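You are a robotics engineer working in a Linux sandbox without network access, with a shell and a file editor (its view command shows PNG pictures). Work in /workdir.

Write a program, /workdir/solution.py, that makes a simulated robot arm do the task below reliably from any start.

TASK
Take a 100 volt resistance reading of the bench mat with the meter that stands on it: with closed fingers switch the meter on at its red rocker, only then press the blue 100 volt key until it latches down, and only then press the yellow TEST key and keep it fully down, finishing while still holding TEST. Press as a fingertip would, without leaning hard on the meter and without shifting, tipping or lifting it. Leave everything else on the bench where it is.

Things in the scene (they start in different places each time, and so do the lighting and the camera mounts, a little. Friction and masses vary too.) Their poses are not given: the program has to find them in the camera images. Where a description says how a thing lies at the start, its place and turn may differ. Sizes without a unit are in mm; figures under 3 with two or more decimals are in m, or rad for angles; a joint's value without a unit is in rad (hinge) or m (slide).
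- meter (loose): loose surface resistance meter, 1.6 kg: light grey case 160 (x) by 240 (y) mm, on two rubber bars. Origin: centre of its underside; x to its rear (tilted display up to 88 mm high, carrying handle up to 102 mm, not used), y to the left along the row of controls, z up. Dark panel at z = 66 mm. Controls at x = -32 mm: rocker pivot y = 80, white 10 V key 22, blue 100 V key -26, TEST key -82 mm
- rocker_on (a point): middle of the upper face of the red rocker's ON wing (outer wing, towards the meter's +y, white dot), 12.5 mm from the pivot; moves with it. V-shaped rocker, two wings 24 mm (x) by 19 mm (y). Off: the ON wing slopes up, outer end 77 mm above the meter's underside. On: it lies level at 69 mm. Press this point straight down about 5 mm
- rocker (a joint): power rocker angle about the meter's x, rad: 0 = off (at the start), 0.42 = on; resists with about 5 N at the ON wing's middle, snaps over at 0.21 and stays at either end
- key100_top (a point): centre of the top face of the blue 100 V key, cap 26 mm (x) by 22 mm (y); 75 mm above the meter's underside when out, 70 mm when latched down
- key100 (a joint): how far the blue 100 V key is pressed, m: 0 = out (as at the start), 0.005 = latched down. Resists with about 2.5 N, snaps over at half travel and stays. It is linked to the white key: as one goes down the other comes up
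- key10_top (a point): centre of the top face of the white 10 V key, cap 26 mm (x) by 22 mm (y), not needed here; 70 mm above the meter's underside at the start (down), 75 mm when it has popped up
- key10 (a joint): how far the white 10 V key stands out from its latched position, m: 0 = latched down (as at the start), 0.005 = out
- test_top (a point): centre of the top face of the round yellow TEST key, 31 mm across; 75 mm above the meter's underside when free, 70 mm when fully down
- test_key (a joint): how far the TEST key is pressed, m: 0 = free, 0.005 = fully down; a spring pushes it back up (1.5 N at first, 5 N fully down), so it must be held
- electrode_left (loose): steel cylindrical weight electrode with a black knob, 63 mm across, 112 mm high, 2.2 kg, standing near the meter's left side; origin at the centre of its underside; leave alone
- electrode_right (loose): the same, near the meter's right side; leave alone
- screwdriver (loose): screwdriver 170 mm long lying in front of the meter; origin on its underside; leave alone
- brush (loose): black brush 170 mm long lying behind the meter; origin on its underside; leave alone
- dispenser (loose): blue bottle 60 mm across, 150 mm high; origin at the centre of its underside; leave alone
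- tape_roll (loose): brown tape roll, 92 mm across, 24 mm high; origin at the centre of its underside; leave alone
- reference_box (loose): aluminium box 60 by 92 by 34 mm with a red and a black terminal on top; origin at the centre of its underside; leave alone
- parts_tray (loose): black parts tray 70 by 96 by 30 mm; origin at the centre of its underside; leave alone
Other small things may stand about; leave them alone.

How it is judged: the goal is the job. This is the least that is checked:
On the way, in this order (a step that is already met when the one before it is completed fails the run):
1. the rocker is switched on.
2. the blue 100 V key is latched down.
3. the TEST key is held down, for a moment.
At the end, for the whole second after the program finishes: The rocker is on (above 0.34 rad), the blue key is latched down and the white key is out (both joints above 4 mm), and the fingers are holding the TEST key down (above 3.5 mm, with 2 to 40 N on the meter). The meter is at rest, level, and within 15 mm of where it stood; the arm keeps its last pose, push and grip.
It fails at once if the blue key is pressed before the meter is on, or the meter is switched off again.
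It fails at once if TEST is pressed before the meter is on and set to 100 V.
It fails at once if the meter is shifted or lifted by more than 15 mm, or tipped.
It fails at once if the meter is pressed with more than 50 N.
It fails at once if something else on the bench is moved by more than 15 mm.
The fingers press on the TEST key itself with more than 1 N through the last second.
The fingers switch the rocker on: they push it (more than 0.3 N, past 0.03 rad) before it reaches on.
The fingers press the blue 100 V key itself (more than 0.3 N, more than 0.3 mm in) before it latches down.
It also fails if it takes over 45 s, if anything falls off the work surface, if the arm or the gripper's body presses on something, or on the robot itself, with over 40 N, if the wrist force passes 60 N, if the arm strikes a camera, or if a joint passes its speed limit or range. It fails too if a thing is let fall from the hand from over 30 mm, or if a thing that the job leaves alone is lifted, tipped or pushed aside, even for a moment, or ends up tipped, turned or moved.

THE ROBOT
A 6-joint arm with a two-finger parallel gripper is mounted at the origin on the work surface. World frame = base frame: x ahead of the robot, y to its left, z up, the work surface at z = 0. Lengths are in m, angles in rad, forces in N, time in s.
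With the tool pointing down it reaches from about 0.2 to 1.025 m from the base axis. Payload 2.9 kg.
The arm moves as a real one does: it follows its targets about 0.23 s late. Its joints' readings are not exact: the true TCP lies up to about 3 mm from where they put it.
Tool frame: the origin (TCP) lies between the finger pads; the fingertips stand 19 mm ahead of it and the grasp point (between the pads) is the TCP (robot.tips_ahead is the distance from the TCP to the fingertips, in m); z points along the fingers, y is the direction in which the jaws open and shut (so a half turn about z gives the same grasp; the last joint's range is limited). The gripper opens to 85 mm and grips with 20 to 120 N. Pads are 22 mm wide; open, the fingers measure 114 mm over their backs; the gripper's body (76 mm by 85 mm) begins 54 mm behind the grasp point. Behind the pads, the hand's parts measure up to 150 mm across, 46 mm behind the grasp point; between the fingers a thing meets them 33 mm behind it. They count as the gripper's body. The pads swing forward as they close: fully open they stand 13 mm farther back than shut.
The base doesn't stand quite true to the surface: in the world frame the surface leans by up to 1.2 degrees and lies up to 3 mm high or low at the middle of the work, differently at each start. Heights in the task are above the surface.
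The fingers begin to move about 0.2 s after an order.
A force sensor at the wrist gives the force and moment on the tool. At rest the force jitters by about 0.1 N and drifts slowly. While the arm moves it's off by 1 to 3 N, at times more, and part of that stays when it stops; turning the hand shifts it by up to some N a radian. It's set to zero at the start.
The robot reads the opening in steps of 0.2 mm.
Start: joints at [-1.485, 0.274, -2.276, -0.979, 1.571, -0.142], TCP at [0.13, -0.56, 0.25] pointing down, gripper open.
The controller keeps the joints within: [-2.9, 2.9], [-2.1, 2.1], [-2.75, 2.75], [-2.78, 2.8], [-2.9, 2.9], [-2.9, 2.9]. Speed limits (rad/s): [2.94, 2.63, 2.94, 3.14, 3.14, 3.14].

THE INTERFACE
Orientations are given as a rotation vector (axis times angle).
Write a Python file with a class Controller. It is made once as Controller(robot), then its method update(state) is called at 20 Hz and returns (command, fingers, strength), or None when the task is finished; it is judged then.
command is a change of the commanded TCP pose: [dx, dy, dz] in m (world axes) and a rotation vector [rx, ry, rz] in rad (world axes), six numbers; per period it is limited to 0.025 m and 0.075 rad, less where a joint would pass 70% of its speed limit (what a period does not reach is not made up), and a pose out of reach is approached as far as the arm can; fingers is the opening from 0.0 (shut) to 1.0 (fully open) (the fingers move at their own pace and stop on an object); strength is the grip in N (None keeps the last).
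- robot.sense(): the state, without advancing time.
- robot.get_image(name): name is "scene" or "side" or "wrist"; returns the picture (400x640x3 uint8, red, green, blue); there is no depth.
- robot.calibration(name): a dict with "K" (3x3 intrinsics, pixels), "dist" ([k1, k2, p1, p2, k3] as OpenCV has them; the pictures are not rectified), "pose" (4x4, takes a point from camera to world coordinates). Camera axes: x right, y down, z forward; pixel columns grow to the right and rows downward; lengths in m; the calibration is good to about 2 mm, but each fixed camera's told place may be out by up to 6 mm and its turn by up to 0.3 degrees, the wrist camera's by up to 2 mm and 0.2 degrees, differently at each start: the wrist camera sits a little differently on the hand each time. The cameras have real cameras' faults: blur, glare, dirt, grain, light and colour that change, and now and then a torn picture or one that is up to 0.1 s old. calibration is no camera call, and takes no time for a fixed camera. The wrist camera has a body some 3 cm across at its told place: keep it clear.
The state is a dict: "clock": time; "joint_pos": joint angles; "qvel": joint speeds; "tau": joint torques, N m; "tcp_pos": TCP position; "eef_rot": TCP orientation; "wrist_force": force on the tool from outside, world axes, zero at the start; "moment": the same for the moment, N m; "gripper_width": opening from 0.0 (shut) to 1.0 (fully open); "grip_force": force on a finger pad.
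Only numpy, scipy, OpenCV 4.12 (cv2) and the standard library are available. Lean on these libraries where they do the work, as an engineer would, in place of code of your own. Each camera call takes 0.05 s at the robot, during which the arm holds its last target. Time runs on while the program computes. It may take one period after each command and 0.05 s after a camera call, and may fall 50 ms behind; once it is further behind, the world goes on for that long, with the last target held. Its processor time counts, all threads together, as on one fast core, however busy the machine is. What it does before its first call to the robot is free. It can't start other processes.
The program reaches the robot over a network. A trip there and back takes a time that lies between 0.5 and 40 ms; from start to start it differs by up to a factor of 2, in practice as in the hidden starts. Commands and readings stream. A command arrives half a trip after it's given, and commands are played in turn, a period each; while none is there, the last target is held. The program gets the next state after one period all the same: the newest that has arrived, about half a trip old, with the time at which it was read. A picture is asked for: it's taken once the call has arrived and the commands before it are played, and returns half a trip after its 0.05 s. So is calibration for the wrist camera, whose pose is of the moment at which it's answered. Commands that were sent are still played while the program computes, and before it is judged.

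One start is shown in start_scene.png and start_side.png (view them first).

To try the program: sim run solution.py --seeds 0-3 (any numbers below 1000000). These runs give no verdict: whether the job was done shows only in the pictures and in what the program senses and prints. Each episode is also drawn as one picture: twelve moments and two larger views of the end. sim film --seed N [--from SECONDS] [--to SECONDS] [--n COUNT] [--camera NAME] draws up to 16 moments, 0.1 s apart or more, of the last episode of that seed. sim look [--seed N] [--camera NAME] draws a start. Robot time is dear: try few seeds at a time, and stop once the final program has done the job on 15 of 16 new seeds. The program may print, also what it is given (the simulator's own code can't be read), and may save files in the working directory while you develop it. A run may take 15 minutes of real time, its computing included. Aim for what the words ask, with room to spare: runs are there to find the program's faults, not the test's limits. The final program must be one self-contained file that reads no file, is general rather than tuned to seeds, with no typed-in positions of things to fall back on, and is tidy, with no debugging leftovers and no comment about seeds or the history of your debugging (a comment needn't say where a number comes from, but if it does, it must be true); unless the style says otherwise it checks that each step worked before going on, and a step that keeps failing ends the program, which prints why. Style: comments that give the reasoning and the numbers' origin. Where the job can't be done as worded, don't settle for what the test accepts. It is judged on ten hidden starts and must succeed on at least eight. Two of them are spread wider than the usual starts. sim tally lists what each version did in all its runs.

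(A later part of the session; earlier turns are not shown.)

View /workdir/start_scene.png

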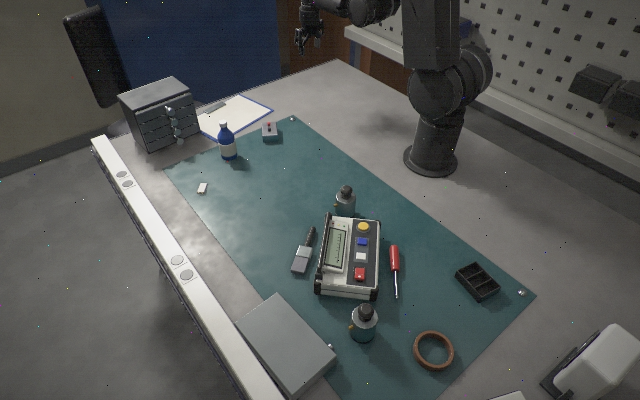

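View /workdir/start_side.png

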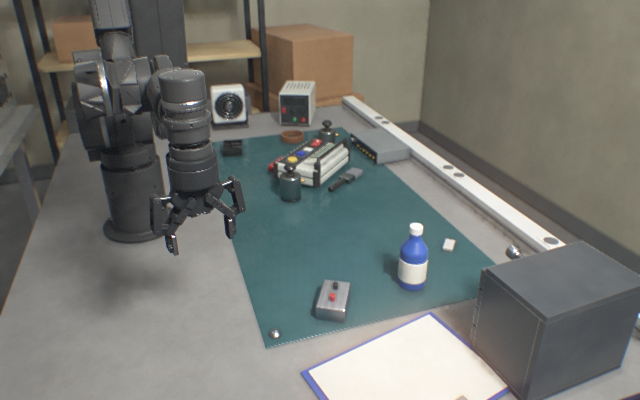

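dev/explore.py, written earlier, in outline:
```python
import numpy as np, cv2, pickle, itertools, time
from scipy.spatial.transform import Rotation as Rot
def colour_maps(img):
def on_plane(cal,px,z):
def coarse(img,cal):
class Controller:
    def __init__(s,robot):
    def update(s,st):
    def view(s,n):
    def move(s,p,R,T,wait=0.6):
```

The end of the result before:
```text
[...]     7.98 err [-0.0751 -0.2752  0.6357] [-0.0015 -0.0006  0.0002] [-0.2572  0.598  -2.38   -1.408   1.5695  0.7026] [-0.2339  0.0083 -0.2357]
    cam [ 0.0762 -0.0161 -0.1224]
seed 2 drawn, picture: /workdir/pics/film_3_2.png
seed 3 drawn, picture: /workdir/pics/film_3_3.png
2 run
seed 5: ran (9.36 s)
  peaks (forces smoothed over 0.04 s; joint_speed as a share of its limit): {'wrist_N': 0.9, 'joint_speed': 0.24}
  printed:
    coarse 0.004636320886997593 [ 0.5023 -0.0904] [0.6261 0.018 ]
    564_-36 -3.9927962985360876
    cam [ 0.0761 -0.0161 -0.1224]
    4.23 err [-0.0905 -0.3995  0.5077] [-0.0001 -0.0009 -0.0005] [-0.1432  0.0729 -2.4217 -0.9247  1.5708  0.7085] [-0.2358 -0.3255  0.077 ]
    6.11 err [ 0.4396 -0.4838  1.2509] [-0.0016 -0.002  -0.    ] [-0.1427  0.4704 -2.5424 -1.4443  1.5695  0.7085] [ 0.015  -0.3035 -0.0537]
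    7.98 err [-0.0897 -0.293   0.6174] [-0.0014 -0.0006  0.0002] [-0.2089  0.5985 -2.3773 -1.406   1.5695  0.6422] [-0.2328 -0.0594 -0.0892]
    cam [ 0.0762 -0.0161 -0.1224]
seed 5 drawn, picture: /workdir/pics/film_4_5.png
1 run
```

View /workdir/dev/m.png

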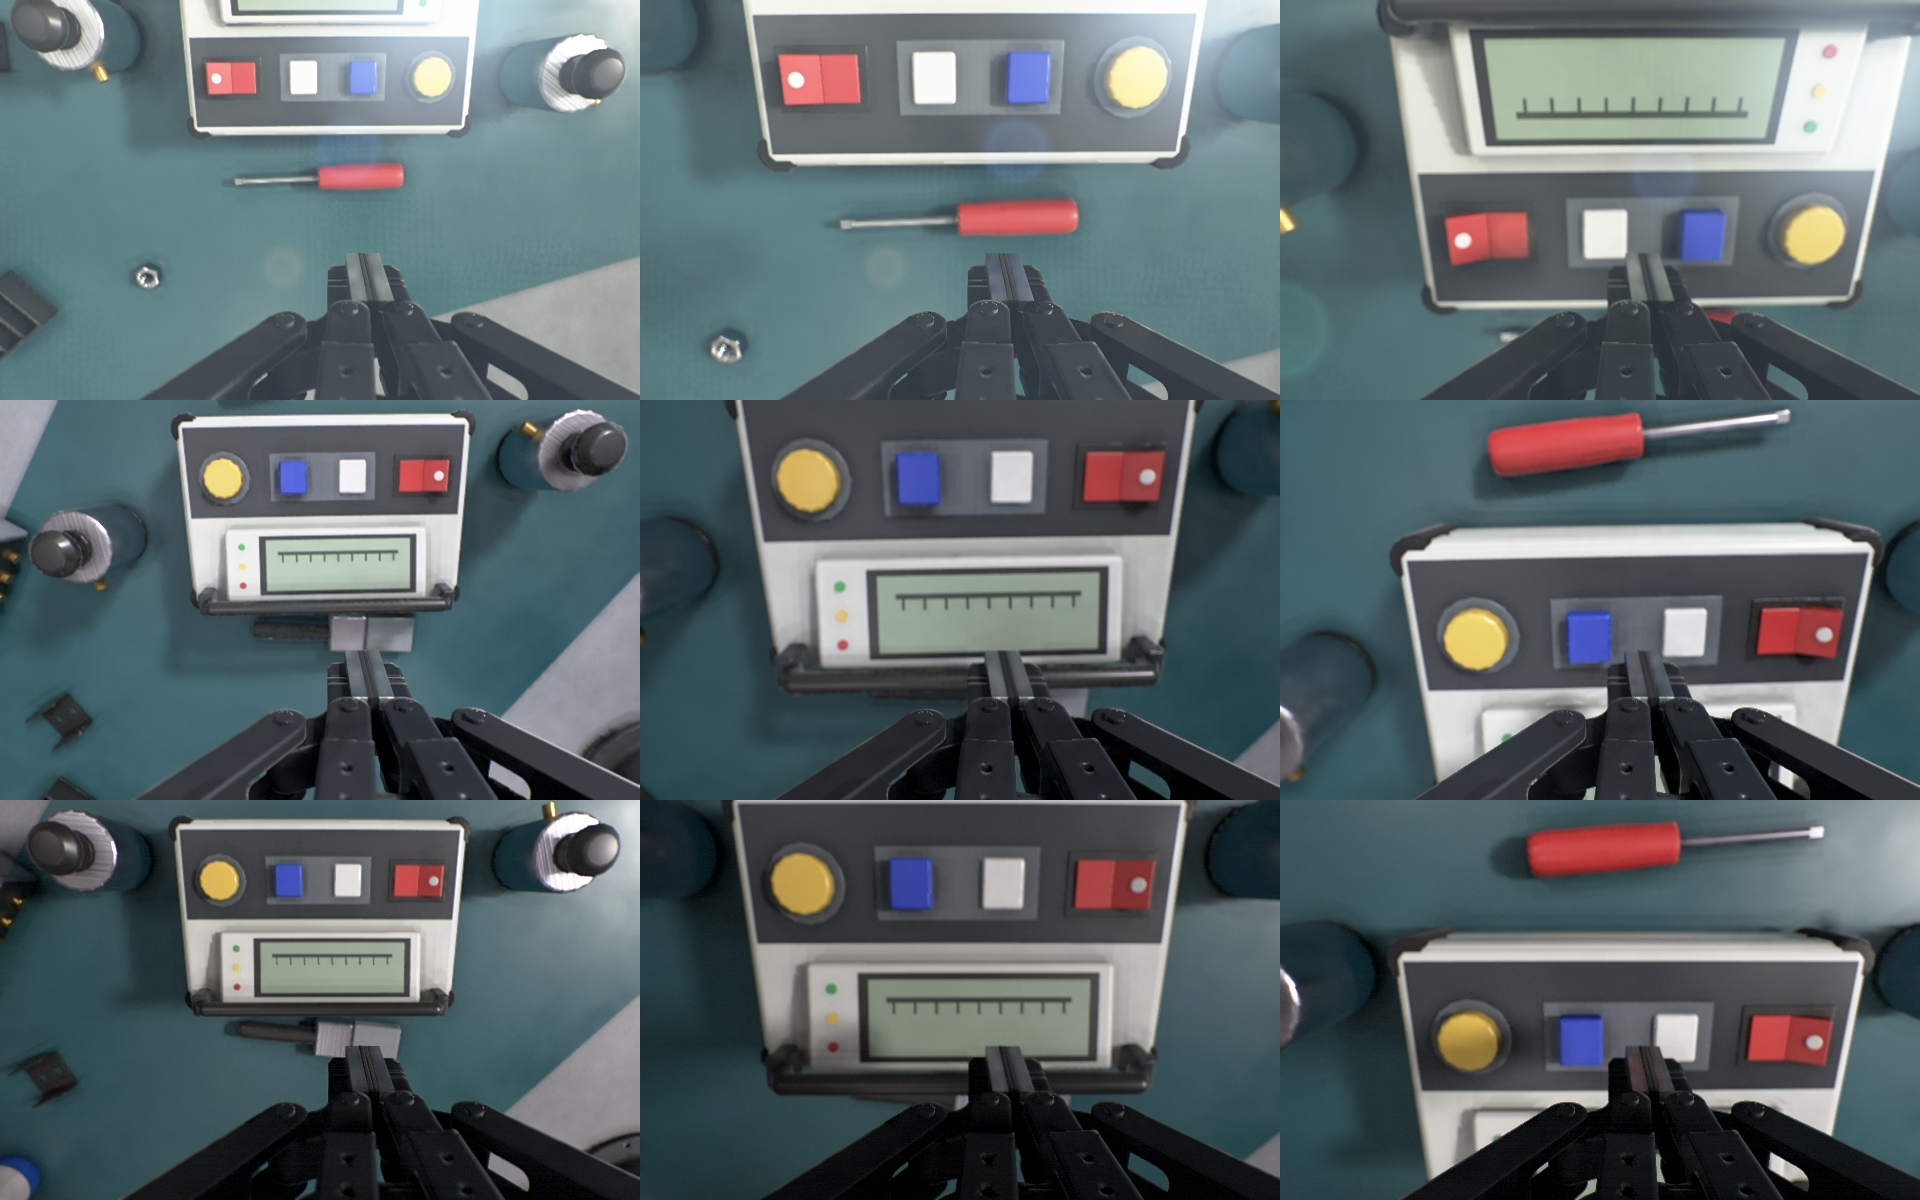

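```bash
cd /workdir; cat > dev/kin.py <<'E'
import numpy as np,pickle,glob
from scipy.optimize import least_squares
np.set_printoptions(precision=4,suppress=True,linewidth=150)
Q=[];P=[]
for f in glob.glob('dev/ex_*.pkl'):
    l,v=pickle.load(open(f,'rb'))
    Q+=[s['joint_pos'] for s,_ in l];P+=[s['tcp_pos'] for s,_ in l]
Q=np.array(Q);P=np.array(P)
r=P[:,0]*np.cos(Q[:,0])+P[:,1]*np.sin(Q[:,0]); t=-P[:,0]*np.sin(Q[:,0])+P[:,1]*np.cos(Q[:,0])
print('lateral',t.mean(),t.std(), (Q[:,1]-Q[:,2]+Q[:,3]).std())
a=Q[:,1];b=Q[:,1]-Q[:,2]
def fk(x,a,b): return x[0]+x[2]*np.sin(a+x[4])+x[3]*np.sin(b+x[5]), x[1]+x[2]*np.cos(a+x[4])+x[3]*np.cos(b+x[5])
s=least_squares(lambda x:np.r_[fk(x,a,b)[0]-r,fk(x,a,b)[1]-P[:,2]],[.1,0,.5,.5,0,0]);print(s.x,np.abs(s.fun).max())
x=s.x
for lim in (2.75,2.68):
  aa=np.linspace(-1,2.1,32); R,Z=fk(x,aa,aa+lim); print(lim, np.hypot(R-x[0],Z-x[1])[0]); print(np.c_[aa,R,Z].T)
E
python3 dev/kin.py; for s in $(seq 7 46); do sim look --seed $s --camera scene >/dev/null; done
cat > dev/c.py <<'E'
import sys;sys.path.insert(0,'dev')
from explore import *
import glob
l,v=pickle.load(open(glob.glob('dev/ex_*.pkl')[0],'rb'))
for i in range(1,47):
    try:
        c,y=coarse(cv2.imread(f'pics/look_{i}.png')[...,::-1].copy(),v[0][2])
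    except Exception as e: print(i,e)
E
python3 dev/c.py
```

```text
lateral 0.08143398595839565 0.00012370593226579906 0.004156005273507878
[0.2392 0.1162 0.4541 0.3628 0.012  0.0024] 0.0017143484875707382
2.75 0.18570587371987615
[[-1.     -0.9    -0.8    -0.7    -0.6    -0.5    -0.4    -0.3    -0.2    -0.1     0.      0.1     0.2     0.3     0.4     0.5     0.6     0.7
   0.8     0.9     1.      1.1     1.2     1.3     1.4     1.5     1.6     1.7     1.8     1.9     2.      2.1   ]
 [ 0.217   0.2355  0.254   0.2724  0.2905  0.3081  0.325   0.341   0.356   0.3698  0.3823  0.3934  0.403   0.4109  0.4171  0.4216  0.4242  0.4249
   0.4238  0.4209  0.4162  0.4096  0.4014  0.3916  0.3802  0.3674  0.3534  0.3382  0.322   0.305   0.2873  0.2692]
 [ 0.3005  0.3018  0.3013  0.2989  0.2946  0.2886  0.2809  0.2715  0.2606  0.2482  0.2345  0.2196  0.2037  0.1869  0.1694  0.1514  0.133   0.1145
   0.096   0.0776  0.0597  0.0423  0.0257  0.0099 -0.0047 -0.0182 -0.0303 -0.041  -0.0501 -0.0575 -0.0632 -0.0671]]
2.68 0.21030404554781792
[[-1.     -0.9    -0.8    -0.7    -0.6    -0.5    -0.4    -0.3    -0.2    -0.1     0.      0.1     0.2     0.3     0.4     0.5     0.6     0.7
   0.8     0.9     1.      1.1     1.2     1.3     1.4     1.5     1.6     1.7     1.8     1.9     2.      2.1   ]
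 [ 0.2207  0.2417  0.2627  0.2834  0.3037  0.3234  0.3422  0.36    0.3766  0.3918  0.4055  0.4175  0.4278  0.4361  0.4425  0.4469  0.4492  0.4494
   0.4475  0.4435  0.4375  0.4294  0.4195  0.4078  0.3944  0.3795  0.3631  0.3456  0.3269  0.3074  0.2872  0.2665]
 [ 0.3256  0.3264  0.3252  0.3218  0.3163  0.3089  0.2995  0.2883  0.2754  0.2609  0.245   0.2277  0.2094  0.1901  0.1701  0.1495  0.1286  0.1076
   0.0866  0.066   0.0459  0.0264  0.0079 -0.0096 -0.0258 -0.0406 -0.0538 -0.0653 -0.075  -0.0828 -0.0886 -0.0924]]
coarse 0.0036577083155298123 [ 0.6156 -0.025 ] [0.5409 0.1218]
coarse 0.0026769958509292166 [0.5466 0.1101] [ 0.4961 -0.0419]
coarse 0.00037235725914114656 [ 0.4961 -0.1102] [ 0.6284 -0.0161]
coarse 0.001564355460922119 [ 0.6888 -0.1248] [ 0.5699 -0.0165]
coarse 0.007276383186446548 [ 0.5009 -0.0772] [0.6314 0.0266]
coarse 0.007356149460455314 [0.5113 0.0936] [ 0.4434 -0.0604]
coarse 0.003486425194164061 [0.5764 0.0848] [0.5525 0.2479]
coarse 0.0074686007946115525 [0.4677 0.1009] [0.6147 0.1497]
coarse 0.020419382523053003 [ 0.6438 -0.2668] [ 0.6954 -0.1012]
coarse 0.009568682435977362 [ 0.5302 -0.0445] [ 0.5312 -0.2152]
coarse 0.005668235767056901 [ 0.4502 -0.076 ] [ 0.594  -0.0121]
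12 OpenCV(4.12.0) /io/opencv/modules/calib3d/src/undistort.dispatch.cpp:347: error: (-215:Assertion failed) CV_IS_MAT(_src) && CV_IS_MAT(_dst) && (_src->rows == 1 || _src->cols == 1) && (_dst->rows == 1 || _dst->cols == 1) && _src->cols + _src->rows - 1 == _dst->rows + _dst->cols - 1 && (CV_MAT_TYPE(_src->type) == CV_32FC2 || CV_MAT_TYPE(_src->type) == CV_64FC2) && (CV_MAT_TYPE(_dst->type) == CV_32FC2 || CV_MAT_TYPE(_dst->type) == CV_64FC2) in function 'cvUndistortPointsInternal'

coarse 0.0018622749921164486 [0.5786 0.244 ] [0.5353 0.0891]
coarse 0.5040049417472536 [ 1.1617 -0.7467] [ 0.9936 -0.7259]
coarse 0.007072694022991369 [0.6129 0.123 ] [0.5781 0.2876]
16 OpenCV(4.12.0) /io/opencv/modules/calib3d/src/undistort.dispatch.cpp:347: error: (-215:Assertion failed) CV_IS_MAT(_src) && CV_IS_MAT(_dst) && (_src->rows == 1 || _src->cols == 1) && (_dst->rows == 1 || _dst->cols == 1) && _src->cols + _src->rows - 1 == _dst->rows + _dst->cols - 1 && (CV_MAT_TYPE(_src->type) == CV_32FC2 || CV_MAT_TYPE(_src->type) == CV_64FC2) && (CV_MAT_TYPE(_dst->type) == CV_32FC2 || CV_MAT_TYPE(_dst->type) == CV_64FC2) in function 'cvUndistortPointsInternal'

coarse 0.002447903153328029 [ 0.5844 -0.2938] [ 0.7042 -0.1873]
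coarse 0.4165864835049826 [ 0.4921 -0.1647] [ 0.574  -0.0183]
coarse 0.0017318845306864231 [0.5763 0.107 ] [ 0.4863 -0.0268]
coarse 0.0027297770602899216 [0.5585 0.0253] [0.433  0.1295]
21 OpenCV(4.12.0) /io/opencv/modules/calib3d/src/undistort.dispatch.cpp:347: error: (-215:Assertion failed) CV_IS_MAT(_src) && CV_IS_MAT(_dst) && (_src->rows == 1 || _src->cols == 1) && (_dst->rows == 1 || _dst->cols == 1) && _src->cols + _src->rows - 1 == _dst->rows + _dst->cols - 1 && (CV_MAT_TYPE(_src->type) == CV_32FC2 || CV_MAT_TYPE(_src->type) == CV_64FC2) && (CV_MAT_TYPE(_dst->type) == CV_32FC2 || CV_MAT_TYPE(_dst->type) == CV_64FC2) in function 'cvUndistortPointsInternal'

coarse 0.006069319834161298 [ 0.6594 -0.0842] [0.6285 0.0691]
coarse 0.0034451483929957365 [0.5173 0.2604] [0.4613 0.1114]
coarse 0.005458094002892161 [0.428  0.1322] [ 0.4471 -0.0329]
25 OpenCV(4.12.0) /io/opencv/modules/calib3d/src/undistort.dispatch.cpp:347: error: (-215:Assertion failed) CV_IS_MAT(_src) && CV_IS_MAT(_dst) && (_src->rows == 1 || _src->cols == 1) && (_dst->rows == 1 || _dst->cols == 1) && _src->cols + _src->rows - 1 == _dst->rows + _dst->cols - 1 && (CV_MAT_TYPE(_src->type) == CV_32FC2 || CV_MAT_TYPE(_src->type) == CV_64FC2) && (CV_MAT_TYPE(_dst->type) == CV_32FC2 || CV_MAT_TYPE(_dst->type) == CV_64FC2) in function 'cvUndistortPointsInternal'

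26 OpenCV(4.12.0) /io/opencv/modules/calib3d/src/undistort.dispatch.cpp:347: error: (-215:Assertion failed) CV_IS_MAT(_src) && CV_IS_MAT(_dst) && (_src->rows == 1 || _src->cols == 1) && (_dst->rows == 1 || _dst->cols == 1) && _src->cols + _src->rows - 1 == _dst->rows + _dst->cols - 1 && (CV_MAT_TYPE(_src->type) == CV_32FC2 || CV_MAT_TYPE(_src->type) == CV_64FC2) && (CV_MAT_TYPE(_dst->type) == CV_32FC2 || CV_MAT_TYPE(_dst->type) == CV_64FC2) in function 'cvUndistortPointsInternal'

coarse 0.011610270907887198 [ 0.5129 -0.0239] [0.6481 0.0434]
coarse 0.002654771345240132 [0.4845 0.1727] [0.6348 0.2271]
29 OpenCV(4.12.0) /io/opencv/modules/calib3d/src/undistort.dispatch.cpp:347: error: (-215:Assertion failed) CV_IS_MAT(_src) && CV_IS_MAT(_dst) && (_src->rows == 1 || _src->cols == 1) && (_dst->rows == 1 || _dst->cols == 1) && _src->cols + _src->rows - 1 == _dst->rows + _dst->cols - 1 && (CV_MAT_TYPE(_src->type) == CV_32FC2 || CV_MAT_TYPE(_src->type) == CV_64FC2) && (CV_MAT_TYPE(_dst->type) == CV_32FC2 || CV_MAT_TYPE(_dst->type) == CV_64FC2) in function 'cvUndistortPointsInternal'

30 OpenCV(4.12.0) /io/opencv/modules/calib3d/src/undistort.dispatch.cpp:347: error: (-215:Assertion failed) CV_IS_MAT(_src) && CV_IS_MAT(_dst) && (_src->rows == 1 || _src->cols == 1) && (_dst->rows == 1 || _dst->cols == 1) && _src->cols + _src->rows - 1 == _dst->rows + _dst->cols - 1 && (CV_MAT_TYPE(_src->type) == CV_32FC2 || CV_MAT_TYPE(_src->type) == CV_64FC2) && (CV_MAT_TYPE(_dst->type) == CV_32FC2 || CV_MAT_TYPE(_dst->type) == CV_64FC2) in function 'cvUndistortPointsInternal'

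coarse 0.003517066409736023 [ 0.6393 -0.2338] [ 0.5995 -0.0798]
coarse 0.002619721488245902 [0.6453 0.0827] [0.5348 0.2023]
coarse 0.004251669427606838 [0.4849 0.0988] [ 0.6014 -0.0078]
coarse 0.0018674398881247123 [0.5545 0.141 ] [0.3996 0.1934]
35 OpenCV(4.12.0) /io/opencv/modules/calib3d/src/undistort.dispatch.cpp:347: error: (-215:Assertion failed) CV_IS_MAT(_src) && CV_IS_MAT(_dst) && (_src->rows == 1 || _src->cols == 1) && (_dst->rows == 1 || _dst->cols == 1) && _src->cols + _src->rows - 1 == _dst->rows + _dst->cols - 1 && (CV_MAT_TYPE(_src->type) == CV_32FC2 || CV_MAT_TYPE(_src->type) == CV_64FC2) && (CV_MAT_TYPE(_dst->type) == CV_32FC2 || CV_MAT_TYPE(_dst->type) == CV_64FC2) in function 'cvUndistortPointsInternal'

coarse 0.0009769594435591836 [0.4888 0.0414] [ 0.5214 -0.1173]
coarse 0.005181795930886282 [ 0.7237 -0.0918] [0.6661 0.055 ]
38 OpenCV(4.12.0) /io/opencv/modules/calib3d/src/undistort.dispatch.cpp:347: error: (-215:Assertion failed) CV_IS_MAT(_src) && CV_IS_MAT(_dst) && (_src->rows == 1 || _src->cols == 1) && (_dst->rows == 1 || _dst->cols == 1) && _src->cols + _src->rows - 1 == _dst->rows + _dst->cols - 1 && (CV_MAT_TYPE(_src->type) == CV_32FC2 || CV_MAT_TYPE(_src->type) == CV_64FC2) && (CV_MAT_TYPE(_dst->type) == CV_32FC2 || CV_MAT_TYPE(_dst->type) == CV_64FC2) in function 'cvUndistortPointsInternal'

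coarse 0.002903636320558555 [ 0.6917 -0.042 ] [0.631  0.1059]
coarse 0.001974614184287692 [0.5183 0.0521] [ 0.4738 -0.1032]
coarse 0.006883334842185661 [0.5156 0.2587] [0.4697 0.097 ]
coarse 0.0067565324292862584 [0.6212 0.017 ] [0.4694 0.0897]
coarse 0.0014423856672581207 [ 0.5849 -0.139 ] [ 0.4619 -0.0347]
44 OpenCV(4.12.0) /io/opencv/modules/calib3d/src/undistort.dispatch.cpp:347: error: (-215:Assertion failed) CV_IS_MAT(_src) && CV_IS_MAT(_dst) && (_src->rows == 1 || _src->cols == 1) && (_dst->rows == 1 || _dst->cols == 1) && _src->cols + _src->rows - 1 == _dst->rows + _dst->cols - 1 && (CV_MAT_TYPE(_src->type) == CV_32FC2 || CV_MAT_TYPE(_src->type) == CV_64FC2) && (CV_MAT_TYPE(_dst->type) == CV_32FC2 || CV_MAT_TYPE(_dst->type) == CV_64FC2) in function 'cvUndistortPointsInternal'

coarse 0.0013858255048636633 [ 0.5205 -0.1706] [ 0.5331 -0.0095]
coarse 0.004335081869705814 [ 0.5955 -0.1415] [ 0.4734 -0.032 ]
```

```bash
cd /workdir; python3 -c "
import cv2,numpy as np
im=[cv2.resize(cv2.imread(f'pics/look_{i}.png')[100:350,140:460],None,fx=1.5,fy=1.5) for i in (9,12,14,16,18,21,25,26,29,30,35,38)]
cv2.imwrite('dev/m.png',np.vstack([np.hstack(im[i:i+4]) for i in (0,4,8)]))"
```

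View /workdir/dev/m.png

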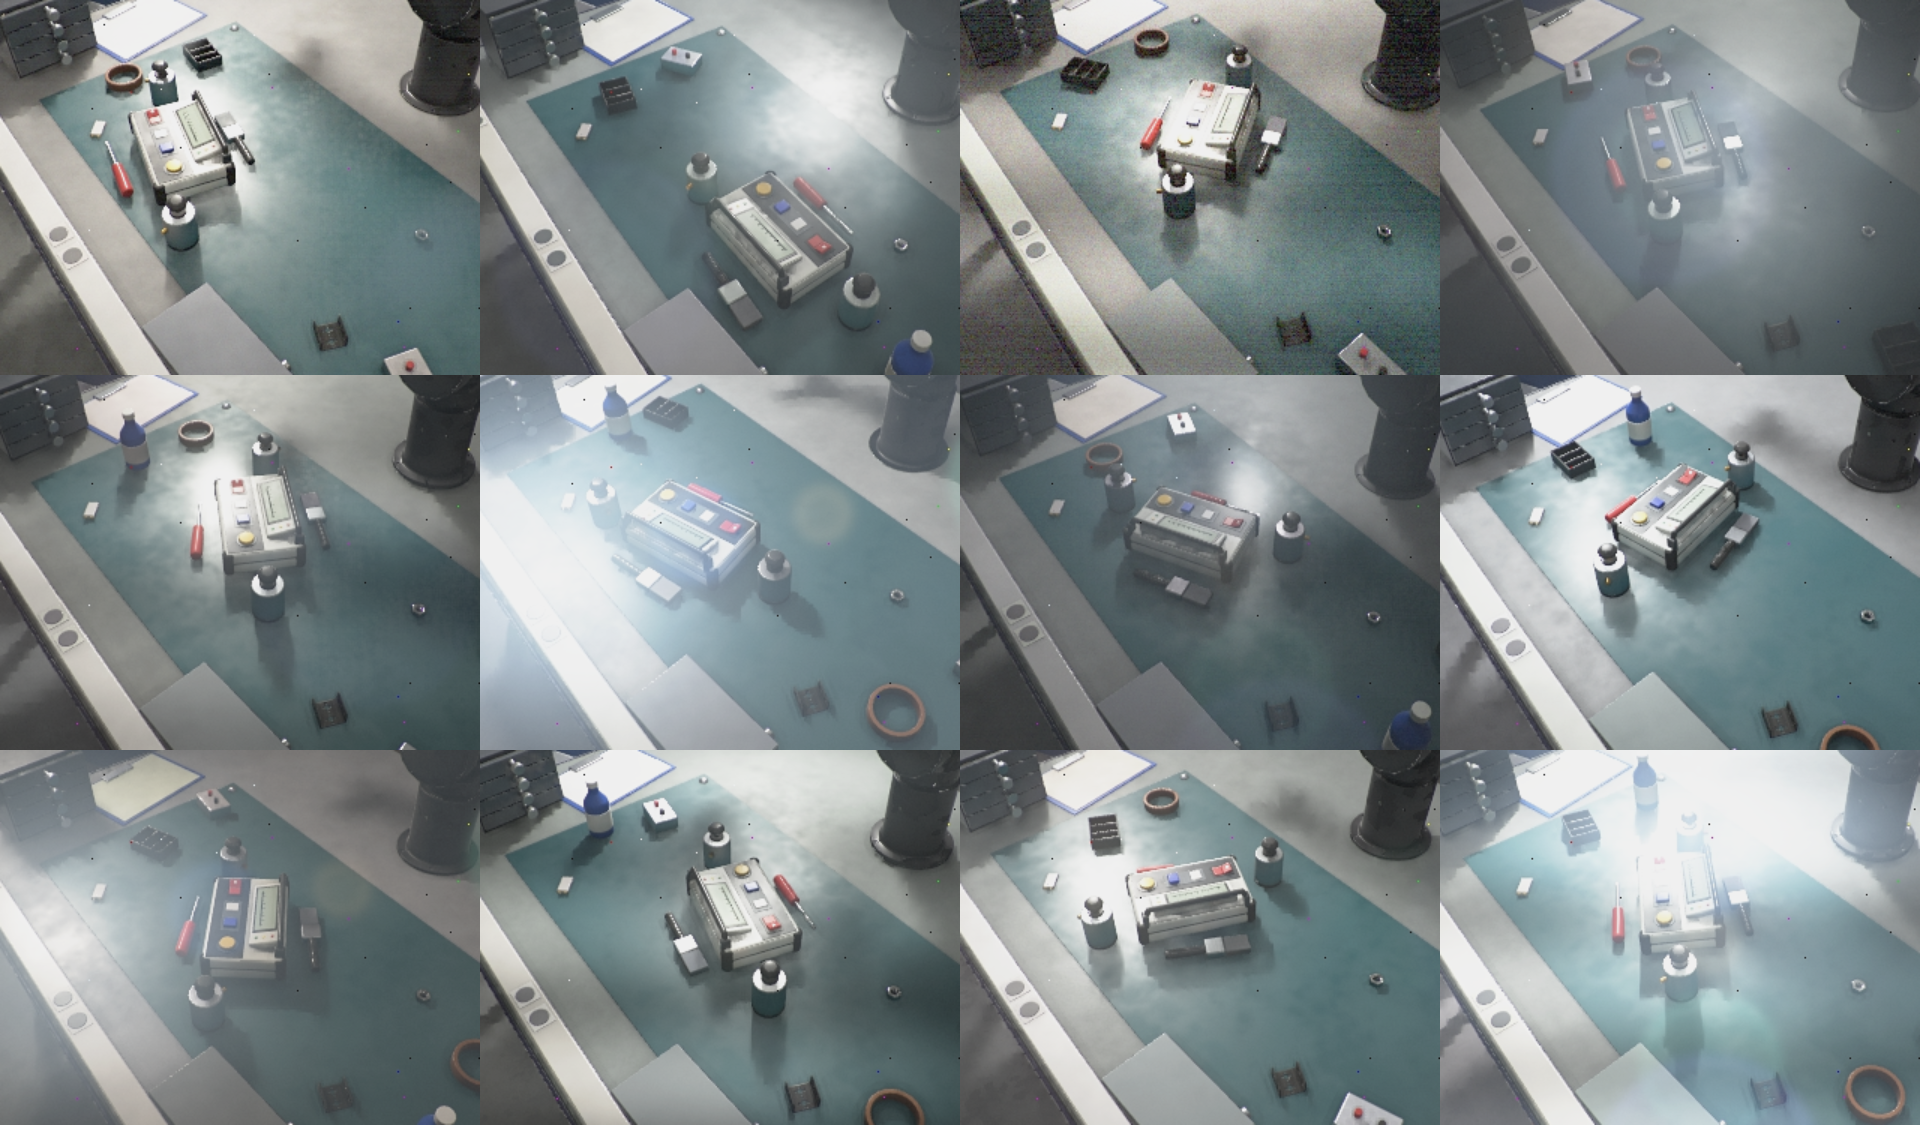

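```bash
cd /workdir; cat > dev/vis.py <<'E'
from collections import namedtuple

import cv2
import numpy as np
from scipy.optimize import least_squares
from scipy.spatial.transform import Rotation

MM = 1e-3
UP = np.array([0.0, 0.0, 1.0])

# ---------------------------------------------------------------- the meter
# Sizes are the task's. They are kept in the "row frame": the meter's axes,
# with the origin on the underside, below the row of controls (x = -32 mm).
# A meter pose is [x, y, z, yaw] of that frame.

# hue:   weights on (R, G, B) that answer to the control's colour; they sum to
#        zero, so grey things, haze and white glare give no answer
# body:  corners of the coloured part as it stands at the start
# touch: where the fingertips aim, at the height at which they first meet it
Control = namedtuple("Control", "name hue body touch")

PANEL_Z = 66


def prism(top):
    """Corners (m) of a body that rises from the panel to these points (mm)."""
    return MM * np.array(top + [(x, y, PANEL_Z) for x, y, _ in top], float)


ROCKER = Control(
    "rocker", (1.0, -0.7, -0.3),
    prism([(x, y, z) for x in (-12, 12) for y, z in ((58, 69), (100, 77))]),
    MM * np.array([0, 95, 77]))
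KEY_100V = Control(
    "100 V key", (-0.5, -0.5, 1.0),
    prism([(x, -26 + y, 75) for x in (-13, 13) for y in (-11, 11)]),
    MM * np.array([0, -26, 75]))
KEY_TEST = Control(
    "TEST key", (0.5, 0.5, -1.0),
    prism([(15.5 * np.cos(a), -82 + 15.5 * np.sin(a), 75)
           for a in np.arange(16) * np.pi / 8]),
    MM * np.array([0, -82, 75]))
CONTROLS = (ROCKER, KEY_100V, KEY_TEST)


def to_world(meter, points):
    return Rotation.from_euler("z", meter[3]).apply(points) + meter[:3]


# ------------------------------------------------------------------- vision

View = namedtuple("View", "image calib")
Sighting = namedtuple("Sighting", "control calib pixel")


def to_camera(calib, points):
    return (points - calib["pose"][:3, 3]) @ calib["pose"][:3, :3]


def plan_view(view, corner, size, cell):
    """The picture redrawn from above on the plane of the controls.

    Columns run along x and rows along y from `corner`. Also returns where the
    picture has something to show.
    """
    pose = view.calib["pose"]
    origin = np.append(corner, 72 * MM)
    cell_to_ray = pose[:3, :3].T @ np.column_stack(
        [[cell, 0, 0], [0, cell, 0], origin - pose[:3, 3]])
    u, v = cv2.initUndistortRectifyMap(
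        view.calib["K"], view.calib["dist"], np.linalg.inv(cell_to_ray),
        np.eye(3), size, cv2.CV_32FC1)
    rows, cols = np.indices(u.shape)
    depth = cell_to_ray[2, 0] * cols + cell_to_ray[2, 1] * rows + cell_to_ray[2, 2]
    height, width = view.image.shape[:2]
    seen = (depth > 0) & (u >= 0) & (u < width) & (v >= 0) & (v < height)
    clean = cv2.medianBlur(view.image, 3).astype(np.float32)  # stuck pixels
    return cv2.remap(clean, u, v, cv2.INTER_LINEAR, borderMode=cv2.BORDER_REPLICATE), seen


def find_row(view):
    cell = 4 * MM
    corner, size = np.array([0.1, -0.7]), (230, 350)
    plan, seen = plan_view(view, corner, size, cell)
    spots = []
    for control in CONTROLS:
        hue = plan @ np.float32(control.hue)
        hue = cv2.GaussianBlur(hue, (0, 0), 5 * MM / cell)
        spot = cv2.morphologyEx(hue, cv2.MORPH_TOPHAT, np.ones((11, 11), np.uint8))
        spots.append(spot * seen)
    # Red and yellow each answer to the other's weights, at about half strength.
    red, blue, yellow = spots
    spots = [np.maximum(red - 0.6 * yellow, 0), blue, np.maximum(yellow - 0.6 * red, 0)]
    best_score, best = 0.0, None
    for yaw in np.radians(np.arange(0, 360, 4)):
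        score = 1.0
        for control, spot in zip(CONTROLS, spots):
            dx, dy, _ = to_world([0, 0, 0, yaw], control.body.mean(0)) / cell
            score = score * cv2.warpAffine(
                spot, np.array([[1, 0, -dx], [0, 1, -dy]]), size, flags=cv2.INTER_NEAREST)
        _, peak, _, place = cv2.minMaxLoc(score)
        if peak > best_score:
            best_score, best = peak, np.array([*(corner + cell * np.array(place)), 0, yaw])
    return best, np.cbrt(best_score)


def outline(meter, control, calib):
    """The outline (pixels) that a control should have in a picture."""
    points = to_camera(calib, to_world(meter, control.body))
    pixels, _ = cv2.projectPoints(points, np.zeros(3), np.zeros(3), calib["K"], calib["dist"])
    return cv2.convexHull(pixels.astype(np.float32))


def centroid(contour):
    m = cv2.moments(contour)
    return np.array([m["m10"], m["m01"]]) / m["m00"]


def sight(view, meter, control):
    expected = outline(meter, control, view.calib)
    area, centre = cv2.contourArea(expected), centroid(expected)
    half = 1.3 * np.sqrt(area)
    limits = view.image.shape[1::-1]
    low = np.clip(centre - half, 0, limits).astype(int)
    high = np.clip(centre + half, 0, limits).astype(int)
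    if min(high - low) < half:
        return None
    hue = view.image[low[1]:high[1], low[0]:high[0]] @ np.float32(control.hue)
    hue = cv2.GaussianBlur(hue, (0, 0), 1.0)
    panel, cap = np.percentile(hue, [40, 94])
    mask = (hue > (panel + cap) / 2).astype(np.uint8)
    contours, _ = cv2.findContours(mask, cv2.RETR_EXTERNAL, cv2.CHAIN_APPROX_SIMPLE)
    if cap - panel < 10 or not contours:
        return None
    blob = cv2.convexHull(max(contours, key=cv2.contourArea)).astype(np.float32)
    if cv2.contourArea(blob) < area / 2:
        return None
    pixel = centroid(blob)
    shared, _ = cv2.intersectConvexConvex(expected, blob + np.float32(centre - pixel))
    iou = shared / (area + cv2.contourArea(blob) - shared)
    print('   ',control.name,round(iou,2),round(cap-panel),(pixel+low-centre).round(1))
    if iou < 0.7:
        return None
    return Sighting(control, view.calib, pixel + low)


def fit_meter(meter, sightings):
    def misses(pose):
        return np.concatenate(
            [centroid(outline(pose, s.control, s.calib)) - s.pixel for s in sightings])
    fit = least_squares(lambda d: misses(meter + d - 1), np.ones(4), diff_step=1e-4, loss="soft_l1")
    return meter + fit.x - 1, np.linalg.norm(fit.fun.reshape(-1, 2), axis=1)
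E
cat > dev/c.py <<'E'
import sys;sys.path.insert(0,'dev')
from vis import *
import glob,pickle,time
np.set_printoptions(precision=4,suppress=True,linewidth=150)
for f in sorted(glob.glob('dev/ex_*.pkl')):
    l,v=pickle.load(open(f,'rb'));print(f)
    S=[]
    for n,im,cal,st in v:
        t=time.process_time(); m,sc=find_row(View(im,cal)); print(n,m,sc,time.process_time()-t)
        if n=='wrist':
            s=[x for x in (sight(View(im,cal),m,c) for c in CONTROLS) if x]; S+=s
            print('  single',*fit_meter(m,s)); print('  all   ',*fit_meter(m,S))
            R=Rotation.from_rotvec(st['eef_rot']); p=st['tcp_pos']+R.apply([[.011,0,.019]])
            print('  tip',cv2.projectPoints(to_camera(cal,p),np.zeros(3),np.zeros(3),cal['K'],cal['dist'])[0].ravel())
T=[]
for i in range(1,47):
    im=cv2.imread(f'pics/look_{i}.png'); m,sc=find_row(View(im[...,::-1].copy(),v[0][2]))
    for c,col in zip(CONTROLS,[(0,0,255),(255,0,0),(0,255,255)]):
        p=centroid(outline(m,c,v[0][2])); cv2.circle(im,tuple(map(int,p)),9,col,1)
    p=centroid(outline(m,KEY_100V,v[0][2])); t=cv2.resize(cv2.getRectSubPix(im,(110,110),tuple(p)),None,fx=2,fy=2)
    cv2.putText(t,f'{i} {sc:.0f}',(3,15),0,.55,(0,255,0),2);T.append(t)
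T+=[T[0]*0]*2
cv2.imwrite('dev/m.png',np.vstack([np.hstack(T[i:i+8]) for i in range(0,48,8)]))
E
python3 dev/c.py
```

View /workdir/dev/m.png

```text
dev/ex_521_34.pkl
scene [0.52   0.032  0.     5.9341] 72.83198521290691 0.05028394000000003
side [0.524  0.032  0.     5.9341] 85.18490600549708 0.04760041999999998
wrist [0.516  0.024  0.     5.9341] 59.627794201497586 0.046805940000000046
    rocker 0.86 112 [-4.8  2.8]
    100 V key 0.87 67 [-3.2 -1.4]
    TEST key 0.9 60 [-2.2 -3.8]
  single [0.5173 0.0268 0.0039 5.9658] [0.0475 0.1422 0.0956]
  all    [0.5173 0.0268 0.0039 5.9658] [0.0475 0.1422 0.0956]
  tip [360.9662 245.9455]
wrist [0.516  0.024  0.     5.9341] 70.24367035585887 0.043984409999999974
    rocker 0.86 122 [-7.7  3.9]
    100 V key 0.87 95 [-3.8 -2.9]
    TEST key 0.86 67 [-2.5 -6.2]
  single [0.5175 0.0266 0.0032 5.9648] [0.2125 0.7092 0.4133]
  all    [0.5174 0.0267 0.0033 5.9651] [0.4329 0.3214 0.0971 0.1408 0.7935 0.4175]
  tip [360.7103 245.7688]
wrist [0.516  0.024  0.     5.9341] 78.96855722755564 0.0436446399999999
    rocker 0.84 113 [-7.9  6. ]
    100 V key 0.78 95 [-2.2 -1.3]
    TEST key 0.8 101 [ 1.  -4.2]
  single [0.5184 0.026  0.0047 5.9688] [0.1907 0.541  0.3259]
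  all    [0.5176 0.0265 0.0035 5.9664] [0.6276 0.6499 0.569  0.2376 0.4111 1.1269 0.6168 1.8613 1.8907]
  tip [360.7297 246.0361]
dev/ex_560_-63.pkl
scene [ 0.56   -0.064   0.      2.1642] 69.87175498534855 0.04462661000000012
side [ 0.56  -0.076  0.     2.234] 81.41142345821251 0.04461671999999983
wrist [ 0.556  -0.064   0.      2.1642] 89.29145811429605 0.04494470000000006
    rocker 0.85 116 [ 0.3 -3.6]
    100 V key 0.89 117 [-0.1  0.6]
    TEST key 0.92 110 [-1.1  2.6]
  single [ 0.5565 -0.0641  0.0019  2.194 ] [0.1609 0.4959 0.3052]
  all    [ 0.5565 -0.0641  0.0019  2.194 ] [0.1609 0.4959 0.3052]
  tip [360.9095 245.8284]
wrist [ 0.56   -0.064   0.      2.1642] 75.22137739919114 0.04459210000000002
    rocker 0.85 92 [ 6.9 -1.9]
    100 V key 0.89 98 [6.7 4.7]
    TEST key 0.91 105 [4.8 7.7]
  single [ 0.5567 -0.0645  0.0016  2.1938] [0.2868 1.1461 0.5796]
  all    [ 0.5567 -0.0644  0.0016  2.1938] [0.3969 0.6899 0.5486 0.4358 1.1888 0.6137]
  tip [360.5248 245.8954]
wrist [ 0.56  -0.064  0.     2.234] 89.36938021945026 0.04317655000000009
    rocker 0.84 104 [6.4 8.6]
    100 V key 0.88 113 [6.9 2.1]
    TEST key 0.93 121 [ 3.5 -0.7]
  single [ 0.5569 -0.0646  0.0019  2.2017] [0.2821 1.1945 0.6361]
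  all    [ 0.5567 -0.0645  0.0017  2.1965] [0.7557 0.6818 0.4391 0.4302 1.1846 0.8381 1.0277 1.0602 1.0812]
  tip [360.6904 246.03  ]
dev/ex_564_-36.pkl
scene [ 0.564  -0.04    0.      2.3038] 49.590405898982596 0.041125190000000034
side [ 0.564  -0.024   0.      2.3038] 86.24174534176841 0.04050375000000006
wrist [ 0.564  -0.032   0.      2.3038] 82.53020014645199 0.040565289999999976
    rocker 0.86 99 [3.5 2.9]
    100 V key 0.87 109 [4. 1.]
    TEST key 0.9 116 [ 3.6 -0.2]
  single [ 0.561  -0.0332 -0.0001  2.2889] [0.0821 0.2333 0.1496]
  all    [ 0.561  -0.0332 -0.0001  2.2889] [0.0821 0.2333 0.1496]
  tip [360.9189 245.8347]
wrist [ 0.564  -0.032   0.      2.3038] 70.87518779752969 0.04066881000000011
    rocker 0.85 84 [5. 4.]
    100 V key 0.88 95 [6.5 0.6]
    TEST key 0.91 102 [ 5.1 -1.1]
  single [ 0.5613 -0.0334 -0.0001  2.2883] [0.221  0.7905 0.4537]
  all    [ 0.5612 -0.0333 -0.0001  2.2884] [0.2454 0.5437 0.3329 0.348  0.7333 0.5962]
  tip [360.559  245.8769]
wrist [ 0.564  -0.032   0.      2.3038] 76.12980256279918 0.04055998999999999
    rocker 0.83 100 [5.3 4. ]
    100 V key 0.83 108 [6.6 2.1]
    TEST key 0.89 88 [ 4.2 -0.1]
  single [ 0.5614 -0.0332  0.0008  2.2898] [0.3707 1.3162 0.6663]
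  all    [ 0.5612 -0.0333  0.0005  2.2889] [0.2323 0.55   0.2783 0.6297 0.9967 0.4111 0.3139 1.1448 1.1769]
  tip [360.7027 246.0408]
```

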